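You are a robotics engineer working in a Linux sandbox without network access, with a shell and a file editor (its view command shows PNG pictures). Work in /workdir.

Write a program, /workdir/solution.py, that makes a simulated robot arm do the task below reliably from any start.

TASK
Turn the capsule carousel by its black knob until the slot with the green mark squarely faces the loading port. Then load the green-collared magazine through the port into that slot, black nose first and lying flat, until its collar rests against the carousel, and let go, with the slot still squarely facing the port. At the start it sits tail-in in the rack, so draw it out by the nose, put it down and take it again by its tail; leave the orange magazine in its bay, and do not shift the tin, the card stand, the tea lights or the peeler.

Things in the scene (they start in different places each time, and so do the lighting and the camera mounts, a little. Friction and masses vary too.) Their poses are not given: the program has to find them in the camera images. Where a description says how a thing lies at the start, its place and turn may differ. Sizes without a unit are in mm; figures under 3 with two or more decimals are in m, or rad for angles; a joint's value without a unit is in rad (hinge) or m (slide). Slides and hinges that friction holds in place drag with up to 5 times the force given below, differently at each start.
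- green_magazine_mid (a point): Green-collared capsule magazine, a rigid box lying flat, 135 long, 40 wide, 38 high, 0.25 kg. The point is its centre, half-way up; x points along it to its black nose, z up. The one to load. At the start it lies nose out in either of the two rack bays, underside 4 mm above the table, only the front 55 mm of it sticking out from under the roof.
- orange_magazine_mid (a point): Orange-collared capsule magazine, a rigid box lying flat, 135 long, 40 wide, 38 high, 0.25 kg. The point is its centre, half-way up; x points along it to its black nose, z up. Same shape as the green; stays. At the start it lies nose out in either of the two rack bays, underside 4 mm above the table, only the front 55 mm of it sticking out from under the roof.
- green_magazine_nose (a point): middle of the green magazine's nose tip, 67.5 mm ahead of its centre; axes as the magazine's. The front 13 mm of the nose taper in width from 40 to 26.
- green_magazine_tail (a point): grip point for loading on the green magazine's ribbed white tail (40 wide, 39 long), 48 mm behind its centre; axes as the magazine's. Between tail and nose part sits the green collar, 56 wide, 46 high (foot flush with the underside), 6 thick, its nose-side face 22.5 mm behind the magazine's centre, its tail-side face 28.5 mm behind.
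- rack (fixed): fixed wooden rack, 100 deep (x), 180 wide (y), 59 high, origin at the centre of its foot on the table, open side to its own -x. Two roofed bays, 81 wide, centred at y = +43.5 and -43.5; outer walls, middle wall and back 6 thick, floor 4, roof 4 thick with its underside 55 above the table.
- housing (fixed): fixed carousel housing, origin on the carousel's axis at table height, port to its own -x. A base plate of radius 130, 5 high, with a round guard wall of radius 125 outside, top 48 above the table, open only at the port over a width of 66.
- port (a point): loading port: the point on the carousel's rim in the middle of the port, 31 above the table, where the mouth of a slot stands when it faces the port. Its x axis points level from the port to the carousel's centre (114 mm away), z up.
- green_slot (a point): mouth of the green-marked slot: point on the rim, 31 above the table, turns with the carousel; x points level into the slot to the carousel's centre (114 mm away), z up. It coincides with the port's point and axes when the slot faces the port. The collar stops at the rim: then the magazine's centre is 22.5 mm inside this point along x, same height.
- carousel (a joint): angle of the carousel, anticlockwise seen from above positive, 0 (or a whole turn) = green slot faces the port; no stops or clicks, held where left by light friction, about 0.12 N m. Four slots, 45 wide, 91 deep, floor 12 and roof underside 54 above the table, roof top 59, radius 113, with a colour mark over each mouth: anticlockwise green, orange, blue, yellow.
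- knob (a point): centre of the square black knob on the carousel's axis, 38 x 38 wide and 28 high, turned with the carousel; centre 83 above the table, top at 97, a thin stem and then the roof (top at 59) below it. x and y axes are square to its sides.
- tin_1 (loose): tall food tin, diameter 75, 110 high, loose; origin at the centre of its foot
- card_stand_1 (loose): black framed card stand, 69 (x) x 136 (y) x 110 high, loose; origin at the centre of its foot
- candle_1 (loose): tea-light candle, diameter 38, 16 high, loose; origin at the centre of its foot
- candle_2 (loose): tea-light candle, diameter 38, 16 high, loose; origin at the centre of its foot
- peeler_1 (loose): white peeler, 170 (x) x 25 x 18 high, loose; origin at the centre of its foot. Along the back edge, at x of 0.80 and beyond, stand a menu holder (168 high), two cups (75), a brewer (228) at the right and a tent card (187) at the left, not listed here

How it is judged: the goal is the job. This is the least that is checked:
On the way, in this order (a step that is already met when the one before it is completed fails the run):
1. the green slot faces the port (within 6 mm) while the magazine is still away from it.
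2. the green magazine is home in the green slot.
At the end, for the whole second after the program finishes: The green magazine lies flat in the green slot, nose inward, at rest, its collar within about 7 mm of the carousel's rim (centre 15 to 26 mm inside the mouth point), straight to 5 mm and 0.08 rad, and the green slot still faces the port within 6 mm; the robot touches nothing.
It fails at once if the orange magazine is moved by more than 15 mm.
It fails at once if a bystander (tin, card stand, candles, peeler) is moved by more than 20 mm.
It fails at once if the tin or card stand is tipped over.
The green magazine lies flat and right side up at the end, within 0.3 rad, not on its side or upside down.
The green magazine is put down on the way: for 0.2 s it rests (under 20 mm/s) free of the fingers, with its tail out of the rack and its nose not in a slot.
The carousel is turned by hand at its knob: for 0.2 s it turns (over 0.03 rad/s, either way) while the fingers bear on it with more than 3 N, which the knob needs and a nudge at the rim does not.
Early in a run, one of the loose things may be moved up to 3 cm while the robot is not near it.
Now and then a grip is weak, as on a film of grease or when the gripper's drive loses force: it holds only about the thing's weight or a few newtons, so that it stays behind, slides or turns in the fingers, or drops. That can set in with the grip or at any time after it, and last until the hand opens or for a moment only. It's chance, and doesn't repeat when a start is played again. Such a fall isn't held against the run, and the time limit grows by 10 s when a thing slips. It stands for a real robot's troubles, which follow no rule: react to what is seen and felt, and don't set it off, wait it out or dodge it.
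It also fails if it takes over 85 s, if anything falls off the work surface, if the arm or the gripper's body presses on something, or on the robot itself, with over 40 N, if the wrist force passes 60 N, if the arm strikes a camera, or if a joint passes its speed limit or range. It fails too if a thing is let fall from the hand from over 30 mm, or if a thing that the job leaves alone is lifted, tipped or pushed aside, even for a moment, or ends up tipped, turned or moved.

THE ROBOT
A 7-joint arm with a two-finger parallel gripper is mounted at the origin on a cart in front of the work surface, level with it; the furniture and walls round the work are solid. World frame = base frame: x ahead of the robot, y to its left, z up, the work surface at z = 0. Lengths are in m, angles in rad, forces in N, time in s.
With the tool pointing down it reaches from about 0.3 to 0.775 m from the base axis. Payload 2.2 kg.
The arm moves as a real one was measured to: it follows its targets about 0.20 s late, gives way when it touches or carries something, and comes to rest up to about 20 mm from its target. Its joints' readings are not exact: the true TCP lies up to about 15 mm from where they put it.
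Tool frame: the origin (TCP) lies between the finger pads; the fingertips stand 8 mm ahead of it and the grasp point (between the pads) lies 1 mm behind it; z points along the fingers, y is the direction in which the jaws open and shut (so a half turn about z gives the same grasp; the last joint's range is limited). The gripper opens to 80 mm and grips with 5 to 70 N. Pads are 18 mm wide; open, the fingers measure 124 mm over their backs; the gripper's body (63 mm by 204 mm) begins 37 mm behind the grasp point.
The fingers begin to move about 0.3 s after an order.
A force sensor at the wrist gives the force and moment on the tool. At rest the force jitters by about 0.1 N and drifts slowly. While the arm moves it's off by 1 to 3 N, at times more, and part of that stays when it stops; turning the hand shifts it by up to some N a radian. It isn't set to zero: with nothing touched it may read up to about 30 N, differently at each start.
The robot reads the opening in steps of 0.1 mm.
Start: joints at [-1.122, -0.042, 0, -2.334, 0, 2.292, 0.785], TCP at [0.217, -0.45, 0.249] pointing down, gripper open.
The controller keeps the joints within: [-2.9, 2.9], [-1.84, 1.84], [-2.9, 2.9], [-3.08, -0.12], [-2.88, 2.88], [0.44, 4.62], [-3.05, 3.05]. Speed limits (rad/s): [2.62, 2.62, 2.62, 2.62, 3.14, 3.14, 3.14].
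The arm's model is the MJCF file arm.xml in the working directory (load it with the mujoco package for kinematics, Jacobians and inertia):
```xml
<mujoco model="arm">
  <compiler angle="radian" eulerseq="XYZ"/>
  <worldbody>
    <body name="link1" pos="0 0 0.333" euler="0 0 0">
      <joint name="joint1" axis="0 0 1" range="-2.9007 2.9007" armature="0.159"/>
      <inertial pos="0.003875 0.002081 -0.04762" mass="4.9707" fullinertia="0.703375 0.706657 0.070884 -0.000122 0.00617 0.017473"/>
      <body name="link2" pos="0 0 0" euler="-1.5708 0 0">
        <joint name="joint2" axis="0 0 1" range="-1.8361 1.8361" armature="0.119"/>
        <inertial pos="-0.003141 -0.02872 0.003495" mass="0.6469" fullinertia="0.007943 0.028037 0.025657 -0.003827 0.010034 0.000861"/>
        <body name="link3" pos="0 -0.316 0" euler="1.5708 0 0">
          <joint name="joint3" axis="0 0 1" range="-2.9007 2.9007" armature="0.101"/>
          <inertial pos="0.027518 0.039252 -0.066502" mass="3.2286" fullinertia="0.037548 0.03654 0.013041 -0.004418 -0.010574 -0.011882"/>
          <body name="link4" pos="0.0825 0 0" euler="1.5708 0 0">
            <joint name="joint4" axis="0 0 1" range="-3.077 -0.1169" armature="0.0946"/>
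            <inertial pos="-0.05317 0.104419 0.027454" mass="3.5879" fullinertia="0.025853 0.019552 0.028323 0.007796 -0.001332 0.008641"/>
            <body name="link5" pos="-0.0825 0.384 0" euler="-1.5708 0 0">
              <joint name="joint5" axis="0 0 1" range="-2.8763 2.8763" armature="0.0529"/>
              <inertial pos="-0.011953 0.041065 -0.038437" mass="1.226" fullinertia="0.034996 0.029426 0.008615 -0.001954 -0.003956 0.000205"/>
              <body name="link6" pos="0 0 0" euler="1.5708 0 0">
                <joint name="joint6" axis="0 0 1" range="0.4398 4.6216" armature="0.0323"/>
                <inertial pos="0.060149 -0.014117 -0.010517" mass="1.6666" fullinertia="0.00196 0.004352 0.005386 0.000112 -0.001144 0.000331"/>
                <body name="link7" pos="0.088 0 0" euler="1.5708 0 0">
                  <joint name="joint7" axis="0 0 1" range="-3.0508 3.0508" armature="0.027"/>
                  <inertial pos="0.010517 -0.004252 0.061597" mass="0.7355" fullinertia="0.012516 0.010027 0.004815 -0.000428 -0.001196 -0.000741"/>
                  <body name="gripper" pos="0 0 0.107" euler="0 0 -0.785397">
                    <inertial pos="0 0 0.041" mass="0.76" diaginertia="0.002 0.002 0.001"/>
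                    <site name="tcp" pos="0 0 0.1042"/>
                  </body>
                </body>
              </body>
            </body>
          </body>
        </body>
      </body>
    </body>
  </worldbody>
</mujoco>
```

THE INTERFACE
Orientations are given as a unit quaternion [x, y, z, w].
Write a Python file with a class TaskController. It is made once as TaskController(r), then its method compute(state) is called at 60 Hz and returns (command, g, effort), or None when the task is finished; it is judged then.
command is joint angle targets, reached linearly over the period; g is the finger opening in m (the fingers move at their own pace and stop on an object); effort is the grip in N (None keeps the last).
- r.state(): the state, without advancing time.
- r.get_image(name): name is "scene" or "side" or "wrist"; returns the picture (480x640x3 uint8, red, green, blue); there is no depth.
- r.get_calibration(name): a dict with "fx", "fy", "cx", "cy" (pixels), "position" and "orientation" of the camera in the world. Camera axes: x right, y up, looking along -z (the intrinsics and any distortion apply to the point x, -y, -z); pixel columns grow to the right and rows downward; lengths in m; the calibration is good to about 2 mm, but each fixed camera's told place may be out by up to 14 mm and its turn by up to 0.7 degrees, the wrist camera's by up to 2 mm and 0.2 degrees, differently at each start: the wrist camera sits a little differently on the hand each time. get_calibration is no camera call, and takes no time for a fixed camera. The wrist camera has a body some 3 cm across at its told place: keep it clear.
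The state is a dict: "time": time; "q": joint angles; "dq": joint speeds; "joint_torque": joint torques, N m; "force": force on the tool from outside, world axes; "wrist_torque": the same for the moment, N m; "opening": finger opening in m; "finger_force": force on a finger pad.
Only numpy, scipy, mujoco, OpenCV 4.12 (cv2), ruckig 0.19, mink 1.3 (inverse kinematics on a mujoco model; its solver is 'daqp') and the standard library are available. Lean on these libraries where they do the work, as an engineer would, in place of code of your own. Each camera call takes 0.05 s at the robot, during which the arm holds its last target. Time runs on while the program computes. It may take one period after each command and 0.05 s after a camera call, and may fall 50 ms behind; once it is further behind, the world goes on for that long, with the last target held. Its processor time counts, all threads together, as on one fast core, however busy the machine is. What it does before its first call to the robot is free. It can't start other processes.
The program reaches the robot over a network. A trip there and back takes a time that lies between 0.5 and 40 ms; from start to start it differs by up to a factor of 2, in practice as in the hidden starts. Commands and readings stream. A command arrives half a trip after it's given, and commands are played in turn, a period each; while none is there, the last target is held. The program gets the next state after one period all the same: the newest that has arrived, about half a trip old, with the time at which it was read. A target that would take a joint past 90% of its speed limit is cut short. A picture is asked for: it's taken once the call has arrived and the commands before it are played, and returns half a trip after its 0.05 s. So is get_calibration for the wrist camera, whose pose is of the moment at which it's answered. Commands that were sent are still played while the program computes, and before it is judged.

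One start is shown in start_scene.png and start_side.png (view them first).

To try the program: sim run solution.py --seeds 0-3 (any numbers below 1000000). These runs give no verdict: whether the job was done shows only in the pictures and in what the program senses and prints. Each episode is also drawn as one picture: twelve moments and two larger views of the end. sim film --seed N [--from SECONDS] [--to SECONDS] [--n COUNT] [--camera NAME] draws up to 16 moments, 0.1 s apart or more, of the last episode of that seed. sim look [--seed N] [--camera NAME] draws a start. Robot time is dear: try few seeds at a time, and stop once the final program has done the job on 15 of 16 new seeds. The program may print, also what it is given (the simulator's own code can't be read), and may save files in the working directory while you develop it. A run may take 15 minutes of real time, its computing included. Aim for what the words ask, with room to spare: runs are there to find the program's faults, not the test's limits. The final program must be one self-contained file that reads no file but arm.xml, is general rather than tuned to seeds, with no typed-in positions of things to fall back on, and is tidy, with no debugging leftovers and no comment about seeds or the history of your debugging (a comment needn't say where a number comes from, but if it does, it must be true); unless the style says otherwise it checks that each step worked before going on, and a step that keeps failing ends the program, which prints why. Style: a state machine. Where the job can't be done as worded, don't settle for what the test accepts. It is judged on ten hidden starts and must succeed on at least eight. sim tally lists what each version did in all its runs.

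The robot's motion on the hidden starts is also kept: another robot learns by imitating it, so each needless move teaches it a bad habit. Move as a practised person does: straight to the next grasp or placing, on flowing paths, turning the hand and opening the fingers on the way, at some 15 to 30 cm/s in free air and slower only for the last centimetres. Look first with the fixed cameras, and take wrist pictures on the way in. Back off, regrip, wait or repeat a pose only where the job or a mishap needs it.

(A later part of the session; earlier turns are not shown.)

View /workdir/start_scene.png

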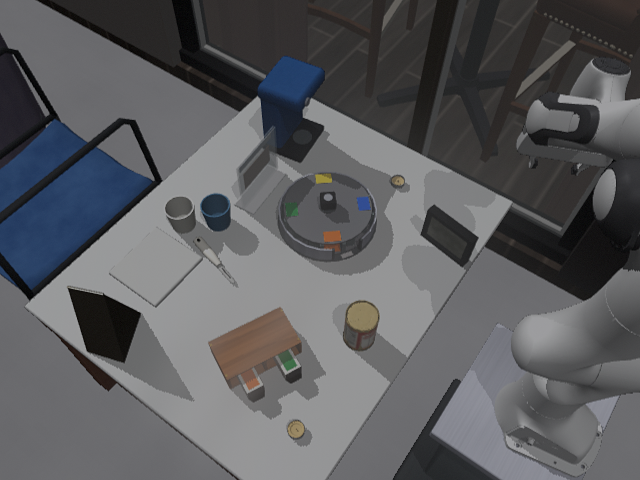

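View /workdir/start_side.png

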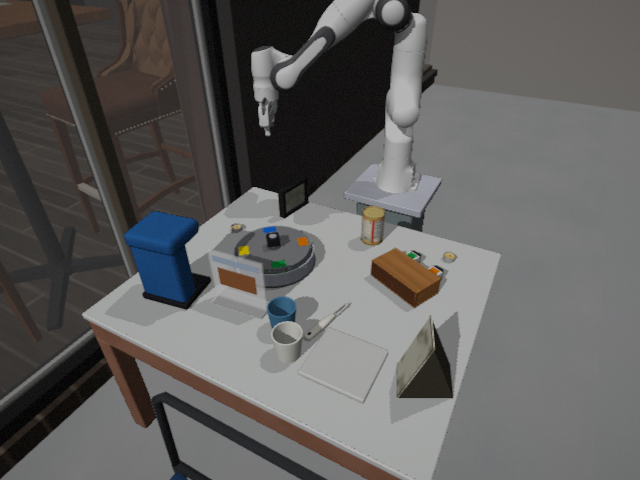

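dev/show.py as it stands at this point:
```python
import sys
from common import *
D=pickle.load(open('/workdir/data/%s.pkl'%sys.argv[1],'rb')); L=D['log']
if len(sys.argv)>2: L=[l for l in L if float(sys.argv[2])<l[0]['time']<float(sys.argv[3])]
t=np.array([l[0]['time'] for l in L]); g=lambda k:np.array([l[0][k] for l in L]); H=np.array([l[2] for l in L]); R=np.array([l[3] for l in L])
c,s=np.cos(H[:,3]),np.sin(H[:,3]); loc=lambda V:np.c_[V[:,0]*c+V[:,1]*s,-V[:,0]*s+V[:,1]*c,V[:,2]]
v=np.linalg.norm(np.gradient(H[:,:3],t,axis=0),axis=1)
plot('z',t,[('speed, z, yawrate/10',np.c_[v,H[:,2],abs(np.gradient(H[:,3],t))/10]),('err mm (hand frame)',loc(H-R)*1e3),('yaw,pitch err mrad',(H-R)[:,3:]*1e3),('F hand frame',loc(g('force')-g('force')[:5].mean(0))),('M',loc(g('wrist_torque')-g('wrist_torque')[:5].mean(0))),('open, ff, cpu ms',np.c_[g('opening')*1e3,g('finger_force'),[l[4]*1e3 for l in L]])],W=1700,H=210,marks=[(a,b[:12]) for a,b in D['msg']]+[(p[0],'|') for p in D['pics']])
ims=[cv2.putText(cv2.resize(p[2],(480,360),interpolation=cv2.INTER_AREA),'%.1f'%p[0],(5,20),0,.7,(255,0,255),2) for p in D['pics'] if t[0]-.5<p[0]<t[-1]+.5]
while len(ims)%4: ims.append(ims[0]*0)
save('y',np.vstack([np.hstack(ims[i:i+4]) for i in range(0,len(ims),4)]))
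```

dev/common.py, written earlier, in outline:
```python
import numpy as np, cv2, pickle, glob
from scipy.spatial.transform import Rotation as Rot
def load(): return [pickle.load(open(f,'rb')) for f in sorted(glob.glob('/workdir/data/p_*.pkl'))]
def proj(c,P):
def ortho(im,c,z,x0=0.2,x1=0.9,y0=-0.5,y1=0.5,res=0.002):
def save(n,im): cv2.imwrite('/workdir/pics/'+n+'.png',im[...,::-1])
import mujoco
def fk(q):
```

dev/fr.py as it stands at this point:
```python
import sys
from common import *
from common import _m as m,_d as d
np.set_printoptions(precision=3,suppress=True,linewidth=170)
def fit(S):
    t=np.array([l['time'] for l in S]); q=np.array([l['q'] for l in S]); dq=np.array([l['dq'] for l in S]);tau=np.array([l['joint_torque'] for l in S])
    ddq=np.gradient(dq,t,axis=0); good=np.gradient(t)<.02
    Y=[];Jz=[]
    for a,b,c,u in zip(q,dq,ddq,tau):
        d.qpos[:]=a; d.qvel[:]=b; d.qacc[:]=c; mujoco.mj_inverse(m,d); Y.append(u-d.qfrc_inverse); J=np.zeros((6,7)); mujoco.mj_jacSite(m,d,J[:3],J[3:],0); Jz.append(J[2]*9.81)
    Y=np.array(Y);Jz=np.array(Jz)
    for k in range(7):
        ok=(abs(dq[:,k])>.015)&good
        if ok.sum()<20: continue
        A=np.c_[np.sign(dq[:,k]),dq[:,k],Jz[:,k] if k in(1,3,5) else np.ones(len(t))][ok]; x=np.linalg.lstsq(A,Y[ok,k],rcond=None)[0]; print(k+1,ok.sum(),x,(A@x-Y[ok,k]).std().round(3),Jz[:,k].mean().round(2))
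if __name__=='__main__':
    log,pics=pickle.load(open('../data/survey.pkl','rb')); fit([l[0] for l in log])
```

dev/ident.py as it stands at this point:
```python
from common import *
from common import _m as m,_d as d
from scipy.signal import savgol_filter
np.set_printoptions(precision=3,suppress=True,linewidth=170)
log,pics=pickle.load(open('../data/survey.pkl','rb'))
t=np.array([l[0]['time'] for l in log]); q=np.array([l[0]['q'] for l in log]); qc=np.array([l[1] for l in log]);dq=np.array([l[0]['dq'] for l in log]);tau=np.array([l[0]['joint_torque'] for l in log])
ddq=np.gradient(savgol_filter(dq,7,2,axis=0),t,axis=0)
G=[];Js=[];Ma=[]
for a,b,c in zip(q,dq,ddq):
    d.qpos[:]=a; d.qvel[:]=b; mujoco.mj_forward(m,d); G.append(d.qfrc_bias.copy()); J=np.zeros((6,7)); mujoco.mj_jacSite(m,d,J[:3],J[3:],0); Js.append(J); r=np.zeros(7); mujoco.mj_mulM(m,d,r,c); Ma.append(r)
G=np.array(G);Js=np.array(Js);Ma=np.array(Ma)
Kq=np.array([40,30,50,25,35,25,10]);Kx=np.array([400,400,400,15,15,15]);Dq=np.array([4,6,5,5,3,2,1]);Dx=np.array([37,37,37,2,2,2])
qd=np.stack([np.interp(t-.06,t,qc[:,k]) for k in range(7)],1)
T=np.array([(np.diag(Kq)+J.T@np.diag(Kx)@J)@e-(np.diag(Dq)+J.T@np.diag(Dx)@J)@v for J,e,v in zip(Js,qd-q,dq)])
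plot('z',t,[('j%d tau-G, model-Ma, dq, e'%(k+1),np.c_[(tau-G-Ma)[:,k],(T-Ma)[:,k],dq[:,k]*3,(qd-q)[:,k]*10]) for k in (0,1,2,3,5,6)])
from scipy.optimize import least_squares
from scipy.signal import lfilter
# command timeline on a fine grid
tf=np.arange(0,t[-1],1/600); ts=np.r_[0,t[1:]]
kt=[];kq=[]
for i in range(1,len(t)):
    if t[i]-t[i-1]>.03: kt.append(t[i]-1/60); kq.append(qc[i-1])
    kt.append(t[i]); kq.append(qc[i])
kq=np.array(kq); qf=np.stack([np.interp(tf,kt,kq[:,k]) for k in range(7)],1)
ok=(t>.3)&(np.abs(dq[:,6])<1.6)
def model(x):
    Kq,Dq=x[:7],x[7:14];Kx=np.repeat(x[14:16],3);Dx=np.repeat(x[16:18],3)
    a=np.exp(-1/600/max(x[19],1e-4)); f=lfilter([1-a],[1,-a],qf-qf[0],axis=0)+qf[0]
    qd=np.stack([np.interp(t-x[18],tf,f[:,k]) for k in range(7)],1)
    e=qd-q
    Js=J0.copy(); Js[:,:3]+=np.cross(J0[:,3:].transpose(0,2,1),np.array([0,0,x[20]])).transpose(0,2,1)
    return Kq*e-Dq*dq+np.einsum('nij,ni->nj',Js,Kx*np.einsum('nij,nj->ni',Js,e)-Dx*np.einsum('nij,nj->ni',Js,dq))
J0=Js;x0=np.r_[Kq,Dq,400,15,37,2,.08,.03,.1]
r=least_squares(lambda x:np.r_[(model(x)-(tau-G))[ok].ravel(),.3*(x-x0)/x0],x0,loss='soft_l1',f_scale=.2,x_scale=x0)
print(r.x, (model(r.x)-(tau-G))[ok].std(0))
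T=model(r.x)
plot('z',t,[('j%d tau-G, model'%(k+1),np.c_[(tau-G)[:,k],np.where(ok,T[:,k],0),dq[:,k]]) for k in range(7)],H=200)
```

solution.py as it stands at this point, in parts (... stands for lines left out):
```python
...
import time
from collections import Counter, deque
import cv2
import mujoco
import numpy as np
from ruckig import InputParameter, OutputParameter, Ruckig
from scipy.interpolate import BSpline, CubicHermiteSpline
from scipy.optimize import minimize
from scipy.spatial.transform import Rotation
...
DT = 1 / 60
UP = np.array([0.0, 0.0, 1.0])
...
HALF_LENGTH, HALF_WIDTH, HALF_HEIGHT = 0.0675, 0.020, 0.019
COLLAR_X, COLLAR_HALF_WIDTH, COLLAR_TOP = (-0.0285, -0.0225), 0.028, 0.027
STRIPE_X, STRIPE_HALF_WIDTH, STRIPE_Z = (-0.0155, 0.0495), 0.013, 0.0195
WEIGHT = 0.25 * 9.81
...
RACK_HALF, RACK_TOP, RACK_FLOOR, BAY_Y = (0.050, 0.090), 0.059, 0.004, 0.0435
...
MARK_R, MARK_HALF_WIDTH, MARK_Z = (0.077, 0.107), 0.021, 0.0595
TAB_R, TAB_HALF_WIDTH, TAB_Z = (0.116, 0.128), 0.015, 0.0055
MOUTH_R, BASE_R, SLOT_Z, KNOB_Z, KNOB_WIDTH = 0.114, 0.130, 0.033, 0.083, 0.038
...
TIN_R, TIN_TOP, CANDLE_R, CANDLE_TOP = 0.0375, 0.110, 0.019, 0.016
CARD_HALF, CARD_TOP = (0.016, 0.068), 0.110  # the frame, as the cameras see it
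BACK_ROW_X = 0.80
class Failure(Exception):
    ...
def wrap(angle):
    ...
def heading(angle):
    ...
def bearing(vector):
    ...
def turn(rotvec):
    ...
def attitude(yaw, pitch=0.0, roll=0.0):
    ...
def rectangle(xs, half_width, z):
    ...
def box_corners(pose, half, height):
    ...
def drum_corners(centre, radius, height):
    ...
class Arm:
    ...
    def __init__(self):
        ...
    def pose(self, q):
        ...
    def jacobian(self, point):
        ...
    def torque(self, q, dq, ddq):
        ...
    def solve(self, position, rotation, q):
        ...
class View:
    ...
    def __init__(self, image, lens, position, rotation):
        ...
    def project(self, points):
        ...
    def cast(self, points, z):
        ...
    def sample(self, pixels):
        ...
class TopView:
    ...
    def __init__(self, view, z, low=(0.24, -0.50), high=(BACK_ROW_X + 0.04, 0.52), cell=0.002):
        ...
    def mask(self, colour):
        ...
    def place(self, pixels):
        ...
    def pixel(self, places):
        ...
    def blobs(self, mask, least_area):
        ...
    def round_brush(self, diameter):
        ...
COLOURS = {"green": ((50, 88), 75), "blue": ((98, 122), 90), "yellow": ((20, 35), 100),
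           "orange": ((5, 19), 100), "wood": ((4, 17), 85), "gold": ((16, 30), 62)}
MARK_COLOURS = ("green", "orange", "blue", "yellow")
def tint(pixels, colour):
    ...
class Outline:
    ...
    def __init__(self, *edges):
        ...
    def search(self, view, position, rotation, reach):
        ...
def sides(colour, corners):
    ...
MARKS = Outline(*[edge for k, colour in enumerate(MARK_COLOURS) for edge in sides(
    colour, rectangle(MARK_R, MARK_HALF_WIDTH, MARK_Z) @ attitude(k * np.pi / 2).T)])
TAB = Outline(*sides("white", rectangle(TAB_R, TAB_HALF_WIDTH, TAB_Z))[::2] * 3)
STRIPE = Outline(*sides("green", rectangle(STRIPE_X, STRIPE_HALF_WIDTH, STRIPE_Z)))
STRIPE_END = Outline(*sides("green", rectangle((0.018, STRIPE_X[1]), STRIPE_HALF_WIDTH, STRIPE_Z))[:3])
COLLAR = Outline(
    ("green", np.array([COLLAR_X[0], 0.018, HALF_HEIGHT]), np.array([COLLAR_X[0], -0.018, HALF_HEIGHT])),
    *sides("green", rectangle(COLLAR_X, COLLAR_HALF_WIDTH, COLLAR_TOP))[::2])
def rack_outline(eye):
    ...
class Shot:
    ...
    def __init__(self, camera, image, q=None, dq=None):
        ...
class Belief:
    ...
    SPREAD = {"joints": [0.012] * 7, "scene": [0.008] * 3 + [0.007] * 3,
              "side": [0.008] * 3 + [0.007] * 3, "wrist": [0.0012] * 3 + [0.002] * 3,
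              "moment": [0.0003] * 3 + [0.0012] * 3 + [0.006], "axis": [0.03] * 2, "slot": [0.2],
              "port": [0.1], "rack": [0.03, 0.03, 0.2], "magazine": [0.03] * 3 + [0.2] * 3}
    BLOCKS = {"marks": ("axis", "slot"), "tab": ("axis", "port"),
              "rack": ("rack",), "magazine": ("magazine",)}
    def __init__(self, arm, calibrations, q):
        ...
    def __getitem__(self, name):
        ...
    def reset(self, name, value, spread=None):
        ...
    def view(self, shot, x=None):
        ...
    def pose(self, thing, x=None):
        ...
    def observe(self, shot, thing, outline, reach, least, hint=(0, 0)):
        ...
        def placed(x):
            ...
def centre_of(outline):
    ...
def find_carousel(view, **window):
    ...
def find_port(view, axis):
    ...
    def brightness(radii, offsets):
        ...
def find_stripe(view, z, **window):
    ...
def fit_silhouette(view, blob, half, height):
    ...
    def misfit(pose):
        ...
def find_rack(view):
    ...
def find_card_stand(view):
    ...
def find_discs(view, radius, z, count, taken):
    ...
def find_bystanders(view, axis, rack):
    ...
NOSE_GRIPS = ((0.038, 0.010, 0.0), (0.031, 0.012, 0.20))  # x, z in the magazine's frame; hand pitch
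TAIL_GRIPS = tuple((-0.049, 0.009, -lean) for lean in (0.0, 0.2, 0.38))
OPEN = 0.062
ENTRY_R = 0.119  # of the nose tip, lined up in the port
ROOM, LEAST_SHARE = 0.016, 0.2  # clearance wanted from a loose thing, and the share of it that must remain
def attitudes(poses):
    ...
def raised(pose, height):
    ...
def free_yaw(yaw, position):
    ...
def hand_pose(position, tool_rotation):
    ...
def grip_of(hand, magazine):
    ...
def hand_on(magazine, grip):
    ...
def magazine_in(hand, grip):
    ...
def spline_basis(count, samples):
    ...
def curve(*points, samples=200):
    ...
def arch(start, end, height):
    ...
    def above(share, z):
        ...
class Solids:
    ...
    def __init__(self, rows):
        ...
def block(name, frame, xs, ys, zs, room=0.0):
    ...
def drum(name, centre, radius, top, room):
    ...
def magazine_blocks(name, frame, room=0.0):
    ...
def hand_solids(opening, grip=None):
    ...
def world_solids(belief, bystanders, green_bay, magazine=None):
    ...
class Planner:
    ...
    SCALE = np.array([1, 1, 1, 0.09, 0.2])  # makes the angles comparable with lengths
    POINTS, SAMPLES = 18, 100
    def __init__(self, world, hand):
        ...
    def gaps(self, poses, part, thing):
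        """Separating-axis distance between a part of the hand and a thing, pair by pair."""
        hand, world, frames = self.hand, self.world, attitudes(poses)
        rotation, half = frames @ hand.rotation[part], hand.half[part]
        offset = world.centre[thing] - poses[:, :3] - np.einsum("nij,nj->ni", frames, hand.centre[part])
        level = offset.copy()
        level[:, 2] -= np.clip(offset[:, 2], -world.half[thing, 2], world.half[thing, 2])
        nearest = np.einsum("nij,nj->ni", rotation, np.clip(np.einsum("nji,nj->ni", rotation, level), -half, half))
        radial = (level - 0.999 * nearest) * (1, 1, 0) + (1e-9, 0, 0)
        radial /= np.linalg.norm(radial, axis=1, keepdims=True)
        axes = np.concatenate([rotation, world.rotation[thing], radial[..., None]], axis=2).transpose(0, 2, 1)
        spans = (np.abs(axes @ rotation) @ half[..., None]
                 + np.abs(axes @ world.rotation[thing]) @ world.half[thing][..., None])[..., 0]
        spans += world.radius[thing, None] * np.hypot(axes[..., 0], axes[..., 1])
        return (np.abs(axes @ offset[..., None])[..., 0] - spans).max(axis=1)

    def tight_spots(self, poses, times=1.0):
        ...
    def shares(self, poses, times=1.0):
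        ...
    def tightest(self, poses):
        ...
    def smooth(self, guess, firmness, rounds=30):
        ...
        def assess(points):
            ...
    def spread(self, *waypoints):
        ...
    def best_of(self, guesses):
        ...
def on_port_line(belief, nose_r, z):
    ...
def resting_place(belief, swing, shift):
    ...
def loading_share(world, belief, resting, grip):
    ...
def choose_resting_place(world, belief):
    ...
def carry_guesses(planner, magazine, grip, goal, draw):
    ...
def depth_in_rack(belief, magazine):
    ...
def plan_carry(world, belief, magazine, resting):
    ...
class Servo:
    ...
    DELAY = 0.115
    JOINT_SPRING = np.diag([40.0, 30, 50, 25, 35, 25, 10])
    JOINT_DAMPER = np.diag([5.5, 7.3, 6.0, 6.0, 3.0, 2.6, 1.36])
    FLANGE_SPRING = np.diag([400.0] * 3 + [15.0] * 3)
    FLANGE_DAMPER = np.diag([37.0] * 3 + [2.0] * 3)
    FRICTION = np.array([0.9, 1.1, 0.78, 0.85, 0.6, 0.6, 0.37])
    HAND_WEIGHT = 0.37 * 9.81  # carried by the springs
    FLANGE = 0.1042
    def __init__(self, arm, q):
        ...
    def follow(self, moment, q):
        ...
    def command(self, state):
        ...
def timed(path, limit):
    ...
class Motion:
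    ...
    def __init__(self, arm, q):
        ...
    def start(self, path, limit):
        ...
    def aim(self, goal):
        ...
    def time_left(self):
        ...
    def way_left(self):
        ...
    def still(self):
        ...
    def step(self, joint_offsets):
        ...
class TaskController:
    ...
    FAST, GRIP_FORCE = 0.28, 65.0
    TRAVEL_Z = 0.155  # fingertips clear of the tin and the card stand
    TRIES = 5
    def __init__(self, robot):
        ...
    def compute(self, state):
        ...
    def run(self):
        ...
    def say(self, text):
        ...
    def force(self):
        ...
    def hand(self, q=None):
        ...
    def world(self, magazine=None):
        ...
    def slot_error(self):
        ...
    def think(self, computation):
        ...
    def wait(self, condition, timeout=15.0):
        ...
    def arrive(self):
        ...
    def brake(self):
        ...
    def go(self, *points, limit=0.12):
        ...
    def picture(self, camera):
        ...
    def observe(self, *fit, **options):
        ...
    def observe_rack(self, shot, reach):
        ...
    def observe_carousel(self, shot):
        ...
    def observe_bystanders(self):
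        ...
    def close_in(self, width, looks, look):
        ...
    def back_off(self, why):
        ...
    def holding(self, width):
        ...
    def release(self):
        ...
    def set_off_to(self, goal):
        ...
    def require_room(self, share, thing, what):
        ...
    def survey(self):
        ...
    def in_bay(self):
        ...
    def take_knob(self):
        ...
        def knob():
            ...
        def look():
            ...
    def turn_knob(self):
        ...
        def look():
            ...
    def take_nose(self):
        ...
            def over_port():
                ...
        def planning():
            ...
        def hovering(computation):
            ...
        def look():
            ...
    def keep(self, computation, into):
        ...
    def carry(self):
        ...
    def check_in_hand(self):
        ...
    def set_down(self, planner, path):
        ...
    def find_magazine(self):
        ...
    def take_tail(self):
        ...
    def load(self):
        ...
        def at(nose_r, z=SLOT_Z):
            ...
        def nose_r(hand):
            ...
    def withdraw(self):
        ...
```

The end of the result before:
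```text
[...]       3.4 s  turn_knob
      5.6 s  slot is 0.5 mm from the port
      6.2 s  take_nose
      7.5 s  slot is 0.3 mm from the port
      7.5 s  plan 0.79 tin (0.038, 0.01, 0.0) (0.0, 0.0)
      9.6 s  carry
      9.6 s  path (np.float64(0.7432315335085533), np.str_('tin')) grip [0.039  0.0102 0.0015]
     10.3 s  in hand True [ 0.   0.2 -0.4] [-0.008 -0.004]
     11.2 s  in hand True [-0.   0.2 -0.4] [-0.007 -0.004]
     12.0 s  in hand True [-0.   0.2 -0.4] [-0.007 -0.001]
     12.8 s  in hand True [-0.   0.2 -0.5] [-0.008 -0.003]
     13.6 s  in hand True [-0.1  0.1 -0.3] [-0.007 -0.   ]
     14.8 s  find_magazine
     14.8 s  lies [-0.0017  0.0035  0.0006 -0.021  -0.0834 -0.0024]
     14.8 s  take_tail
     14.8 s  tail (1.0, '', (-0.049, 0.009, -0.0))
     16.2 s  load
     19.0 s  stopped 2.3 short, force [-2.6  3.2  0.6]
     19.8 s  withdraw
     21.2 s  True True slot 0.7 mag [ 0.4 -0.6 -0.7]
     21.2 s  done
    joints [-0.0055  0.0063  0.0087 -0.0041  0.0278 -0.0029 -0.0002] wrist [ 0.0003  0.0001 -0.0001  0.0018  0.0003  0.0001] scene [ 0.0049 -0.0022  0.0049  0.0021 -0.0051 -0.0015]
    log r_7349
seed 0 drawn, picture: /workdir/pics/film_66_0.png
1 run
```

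```bash
cd /workdir/dev; python show.py r_7349
```

View /workdir/pics/z.png

View /workdir/pics/y.png

View /workdir/pics/film_66_0.png

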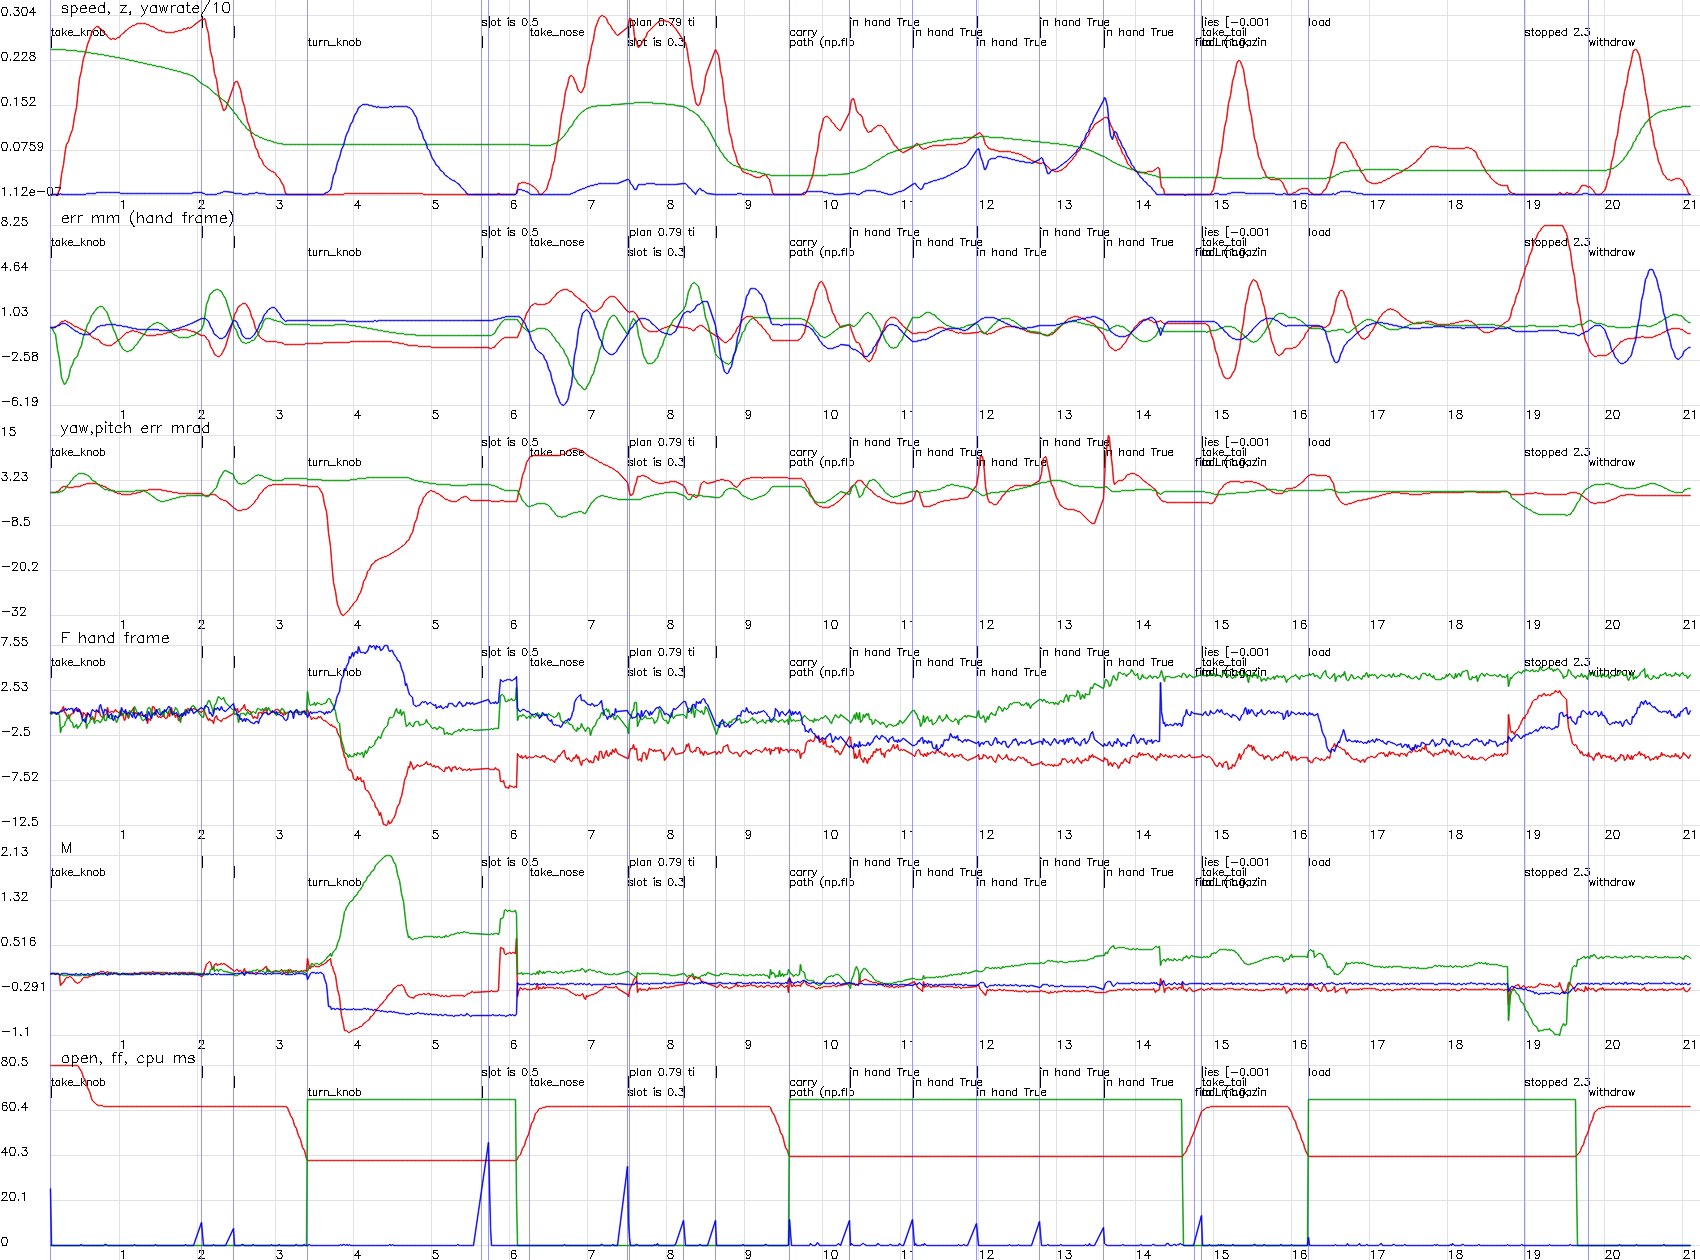

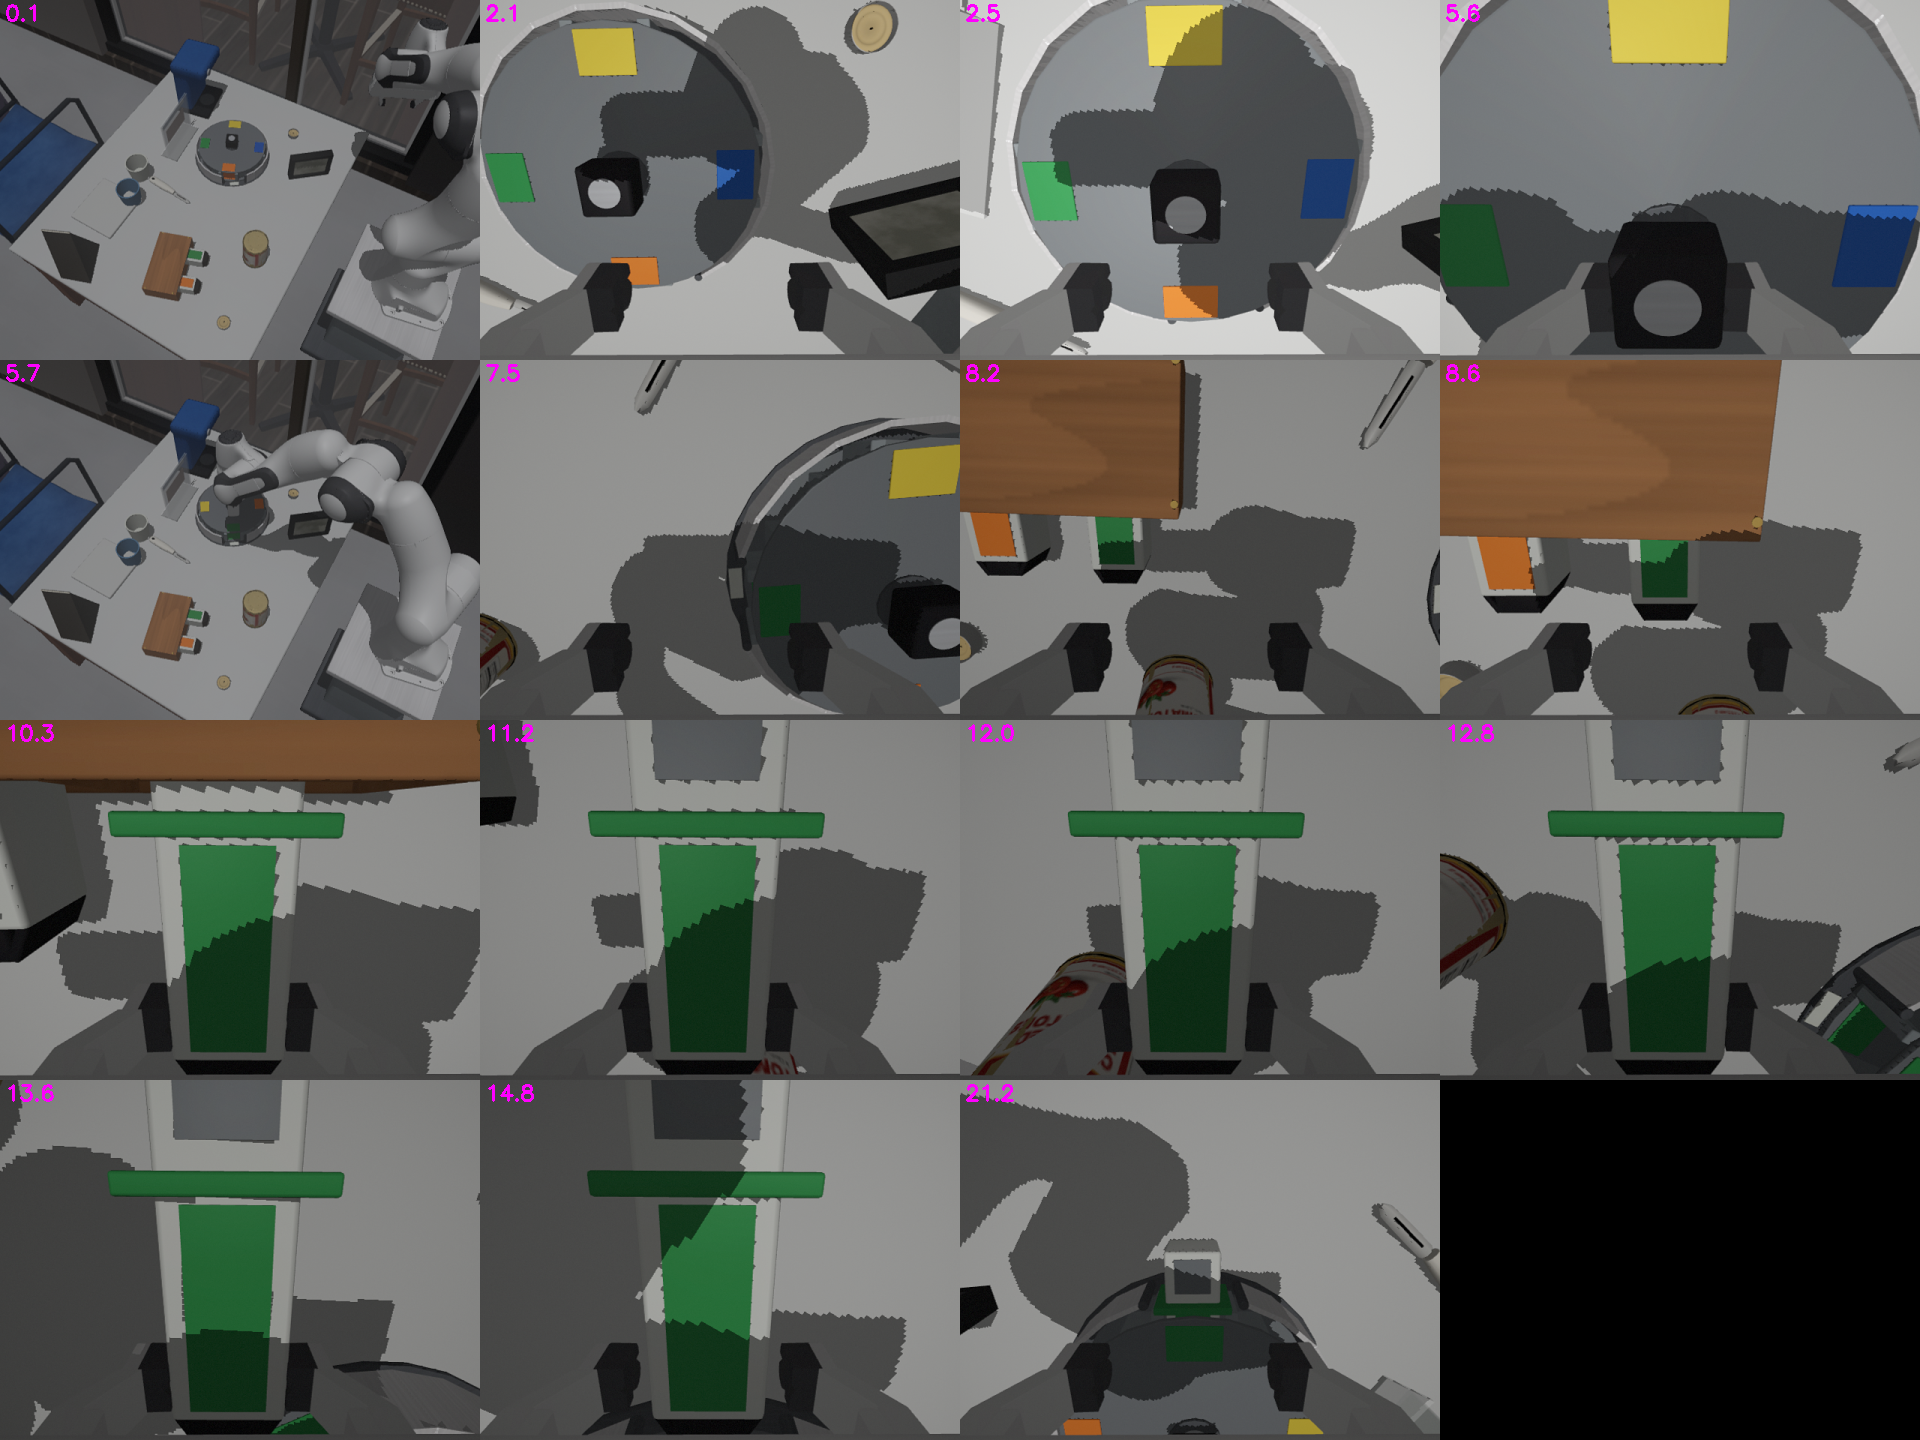

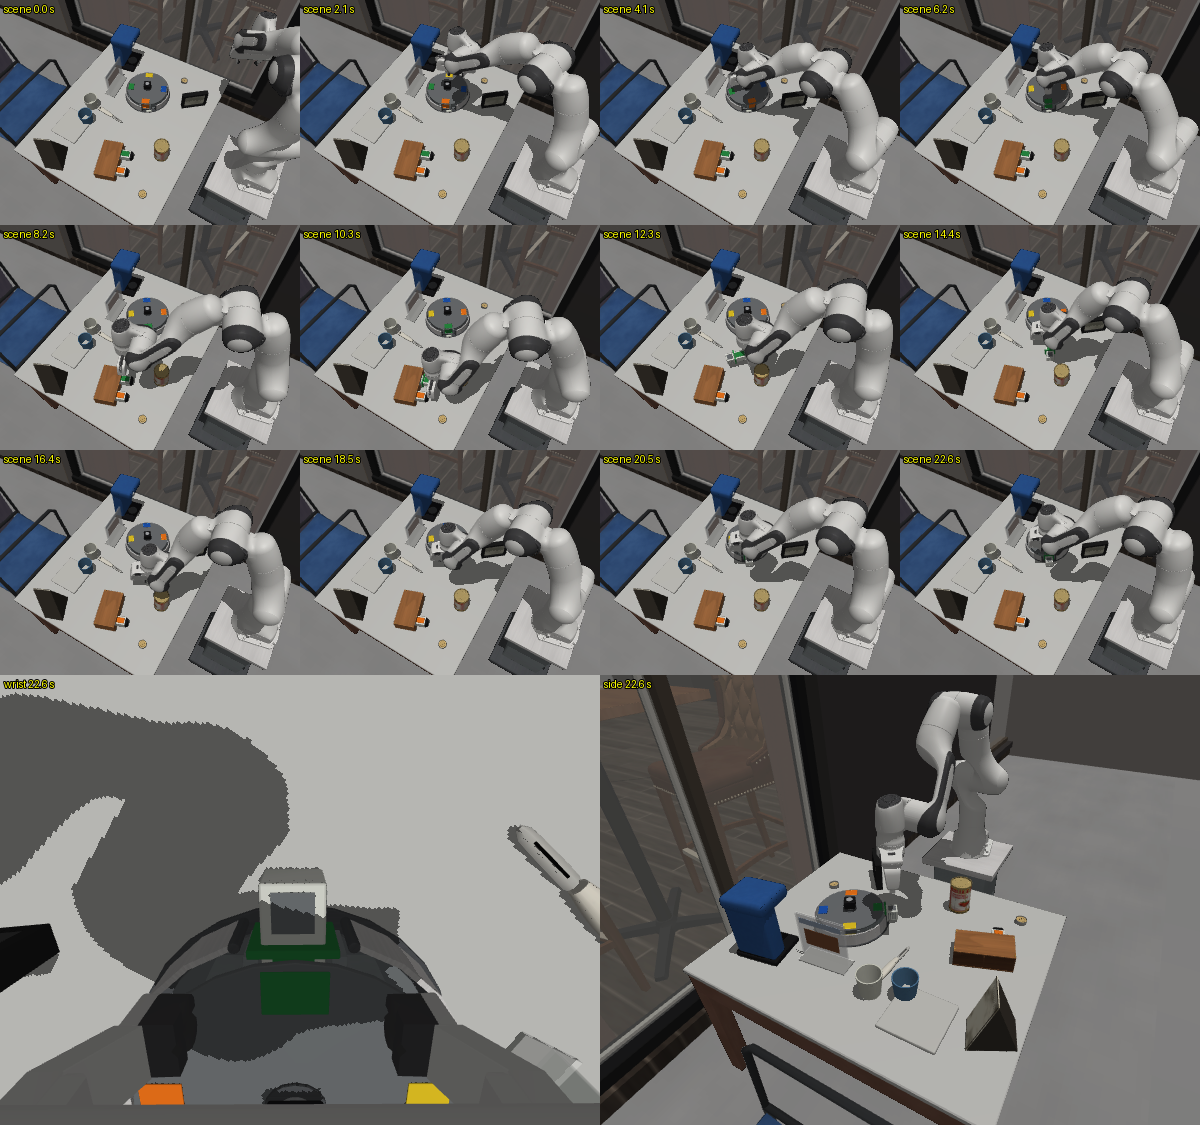

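```bash
cd /workdir/dev; cat > id2.py <<'E'
import sys
from common import *
from common import _m as m,_d as d
import fr
from scipy.optimize import least_squares
from scipy.signal import lfilter
for name in sys.argv[1:]:
    D=pickle.load(open('../data/%s.pkl'%name,'rb')); L=D['log']; S=[l[0] for l in L]
    fr.fit([s for s in S if s['finger_force']<1])
    g=lambda k:np.array([s[k] for s in S]); t,q,dq,tau=g('time'),g('q'),g('dq'),g('joint_torque'); qc=np.array([l[1] for l in L])
    G=[];Js=[];Ma=[]; ddq=np.gradient(dq,t,axis=0)
    for a,b,c in zip(q,dq,ddq):
        d.qpos[:]=a; d.qvel[:]=b; mujoco.mj_forward(m,d); G.append(d.qfrc_bias.copy()); J=np.zeros((6,7)); mujoco.mj_jac(m,d,J[:3],J[3:],d.xpos[-1],m.nbody-1); Js.append(J); r=np.zeros(7); mujoco.mj_mulM(m,d,r,c); Ma.append(r)
    G=np.array(G);Js=np.array(Js);Ma=np.array(Ma)
    tf=np.arange(0,t[-1],1/600);kt=[];kq=[]
    for i in range(1,len(t)):
        if t[i]-t[i-1]>.03: kt.append(t[i]-1/60); kq.append(qc[i-1])
        kt.append(t[i]); kq.append(qc[i])
    kq=np.array(kq); qf=np.stack([np.interp(tf,kt,kq[:,k]) for k in range(7)],1)
    ok=(t>.4)
    def model(x):
        Kq,Dq=x[:7],x[7:14];Kx=np.repeat(x[14:16],3);Dx=np.repeat(x[16:18],3)
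        a=np.exp(-1/600/max(x[19],1e-4)); f=lfilter([1-a],[1,-a],qf-qf[0],axis=0)+qf[0]
        e=np.stack([np.interp(t-x[18],tf,f[:,k]) for k in range(7)],1)-q
        return Kq*e-Dq*dq+np.einsum('nij,ni->nj',Js,Kx*np.einsum('nij,nj->ni',Js,e)-Dx*np.einsum('nij,nj->ni',Js,dq))
    x0=np.r_[40,30,50,25,35,25,10,5.5,7.3,6,6,3,2.6,1.36,400,15,37,2,.08,.03]
    r=least_squares(lambda x:np.r_[(model(x)-(tau-G))[ok].ravel(),.3*(x-x0)/x0],x0,loss='soft_l1',f_scale=.1,x_scale=x0)
    print(r.x,(model(r.x)-(tau-G))[ok].std(0), 'hold',np.diff(t)[np.diff(t)>.03].round(3))
    free=(g('finger_force')<1)&(np.gradient(t)<.02)
    for k in (0,1,3):
        o=free&(abs(dq[:,k])>.02); A=np.c_[np.sign(dq[:,k]),dq[:,k],Js[:,2,k]*9.81,Ma[:,k]][o]; print(k,np.linalg.lstsq(A,(tau-G)[o,k],rcond=None)[0])
E
python id2.py r_7349
cat > dims.py <<'E'
import os,sys; os.chdir('/workdir'); sys.path.insert(0,'dev')
import common as C
exec(open('solution.py').read())
D=C.pickle.load(open('data/r_7349.pkl','rb')); d=C.load()[0]; arm=Arm()
B=Belief(arm,{k:d[k][1] for k in ('scene','side','wrist')},d['state']['q']); B.mean,B.lens,B.mount=D['B']
def top(i,frame,z,lo,hi,cell):
    t,c,im,q,dq,x=D['pics'][i]; v=B.view(Shot(c,im,q,dq)); p,R=frame
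    v=View(im,v.lens,(v.position-p)@R,R.T@v.rotation); o=np.clip(TopView(v,z,lo,hi,cell).image*1.6,0,255).astype(np.uint8)
    for x in np.arange(np.ceil(lo[0]*100)/100,hi[0],.01):
        r=int(round((x-lo[0])/cell)); cv2.line(o,(0,r),(700,r),(255,0,255)); cv2.putText(o,'%d'%round(x*1e3),(0,r),0,.5,(255,0,255))
    for y in np.arange(np.ceil(lo[1]*100)/100,hi[1],.01):
        r=int(round((y-lo[1])/cell)); cv2.line(o,(r,0),(r,900),(255,0,255)); cv2.putText(o,'%d'%round(y*1e3),(r,12),0,.5,(255,0,255))
    return o[:860,:460]
t,c,im,q,dq,x=D['pics'][10]; h=hand_pose(*arm.pose(q+B['joints'])); m=magazine_in(h,(.039,.0102,0)); F=(m[:3],attitude(*m[3:]))
H=on_port_line(B,.024,.031)
C.save('z',np.hstack([top(10,F,.0195,(-.07,-.035),(.06,.035),.00015),top(14,(H[:3],attitude(H[3])),.0195,(-.08,-.035),(.05,.035),.00015),top(14,(H[:3],attitude(H[3])),.027,(-.08,-.035),(.05,.035),.00015),top(5,B.pose('tab'),.0055,(.05,-.035),(.18,.035),.00015)]))
E
python dims.py
```

View /workdir/pics/z.png

```text
1 282 [0.809 0.061 0.163] 0.167 0.0
2 402 [1.202 0.144 0.386] 0.216 -5.82
3 39 [0.72  0.367 0.205] 0.105 -0.03
4 339 [0.772 0.275 0.341] 0.131 3.81
5 20 [ 0.384  0.112 -0.384] 0.062 -0.01
6 381 [ 0.603 -0.099  0.505] 0.075 0.88
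7 276 [ 0.373 -0.001 -0.   ] 0.055 -0.0
[ 42.248  30.308  49.201  23.868  34.149  23.902  10.787   5.819   7.251   3.156   5.612   2.654   2.382   1.417 388.358  13.763  34.329   1.736   0.123   0.001] [0.136 0.111 0.134 0.108 0.062 0.072 0.057] hold [0.108 0.108 0.2   0.117 0.108 0.108 0.108 0.117 0.117 0.108 0.108 0.108]
0 [0.976 0.051 0.    1.001]
1 [1.205 0.151 0.387 1.017]
3 [0.766 0.273 0.342 1.036]
```

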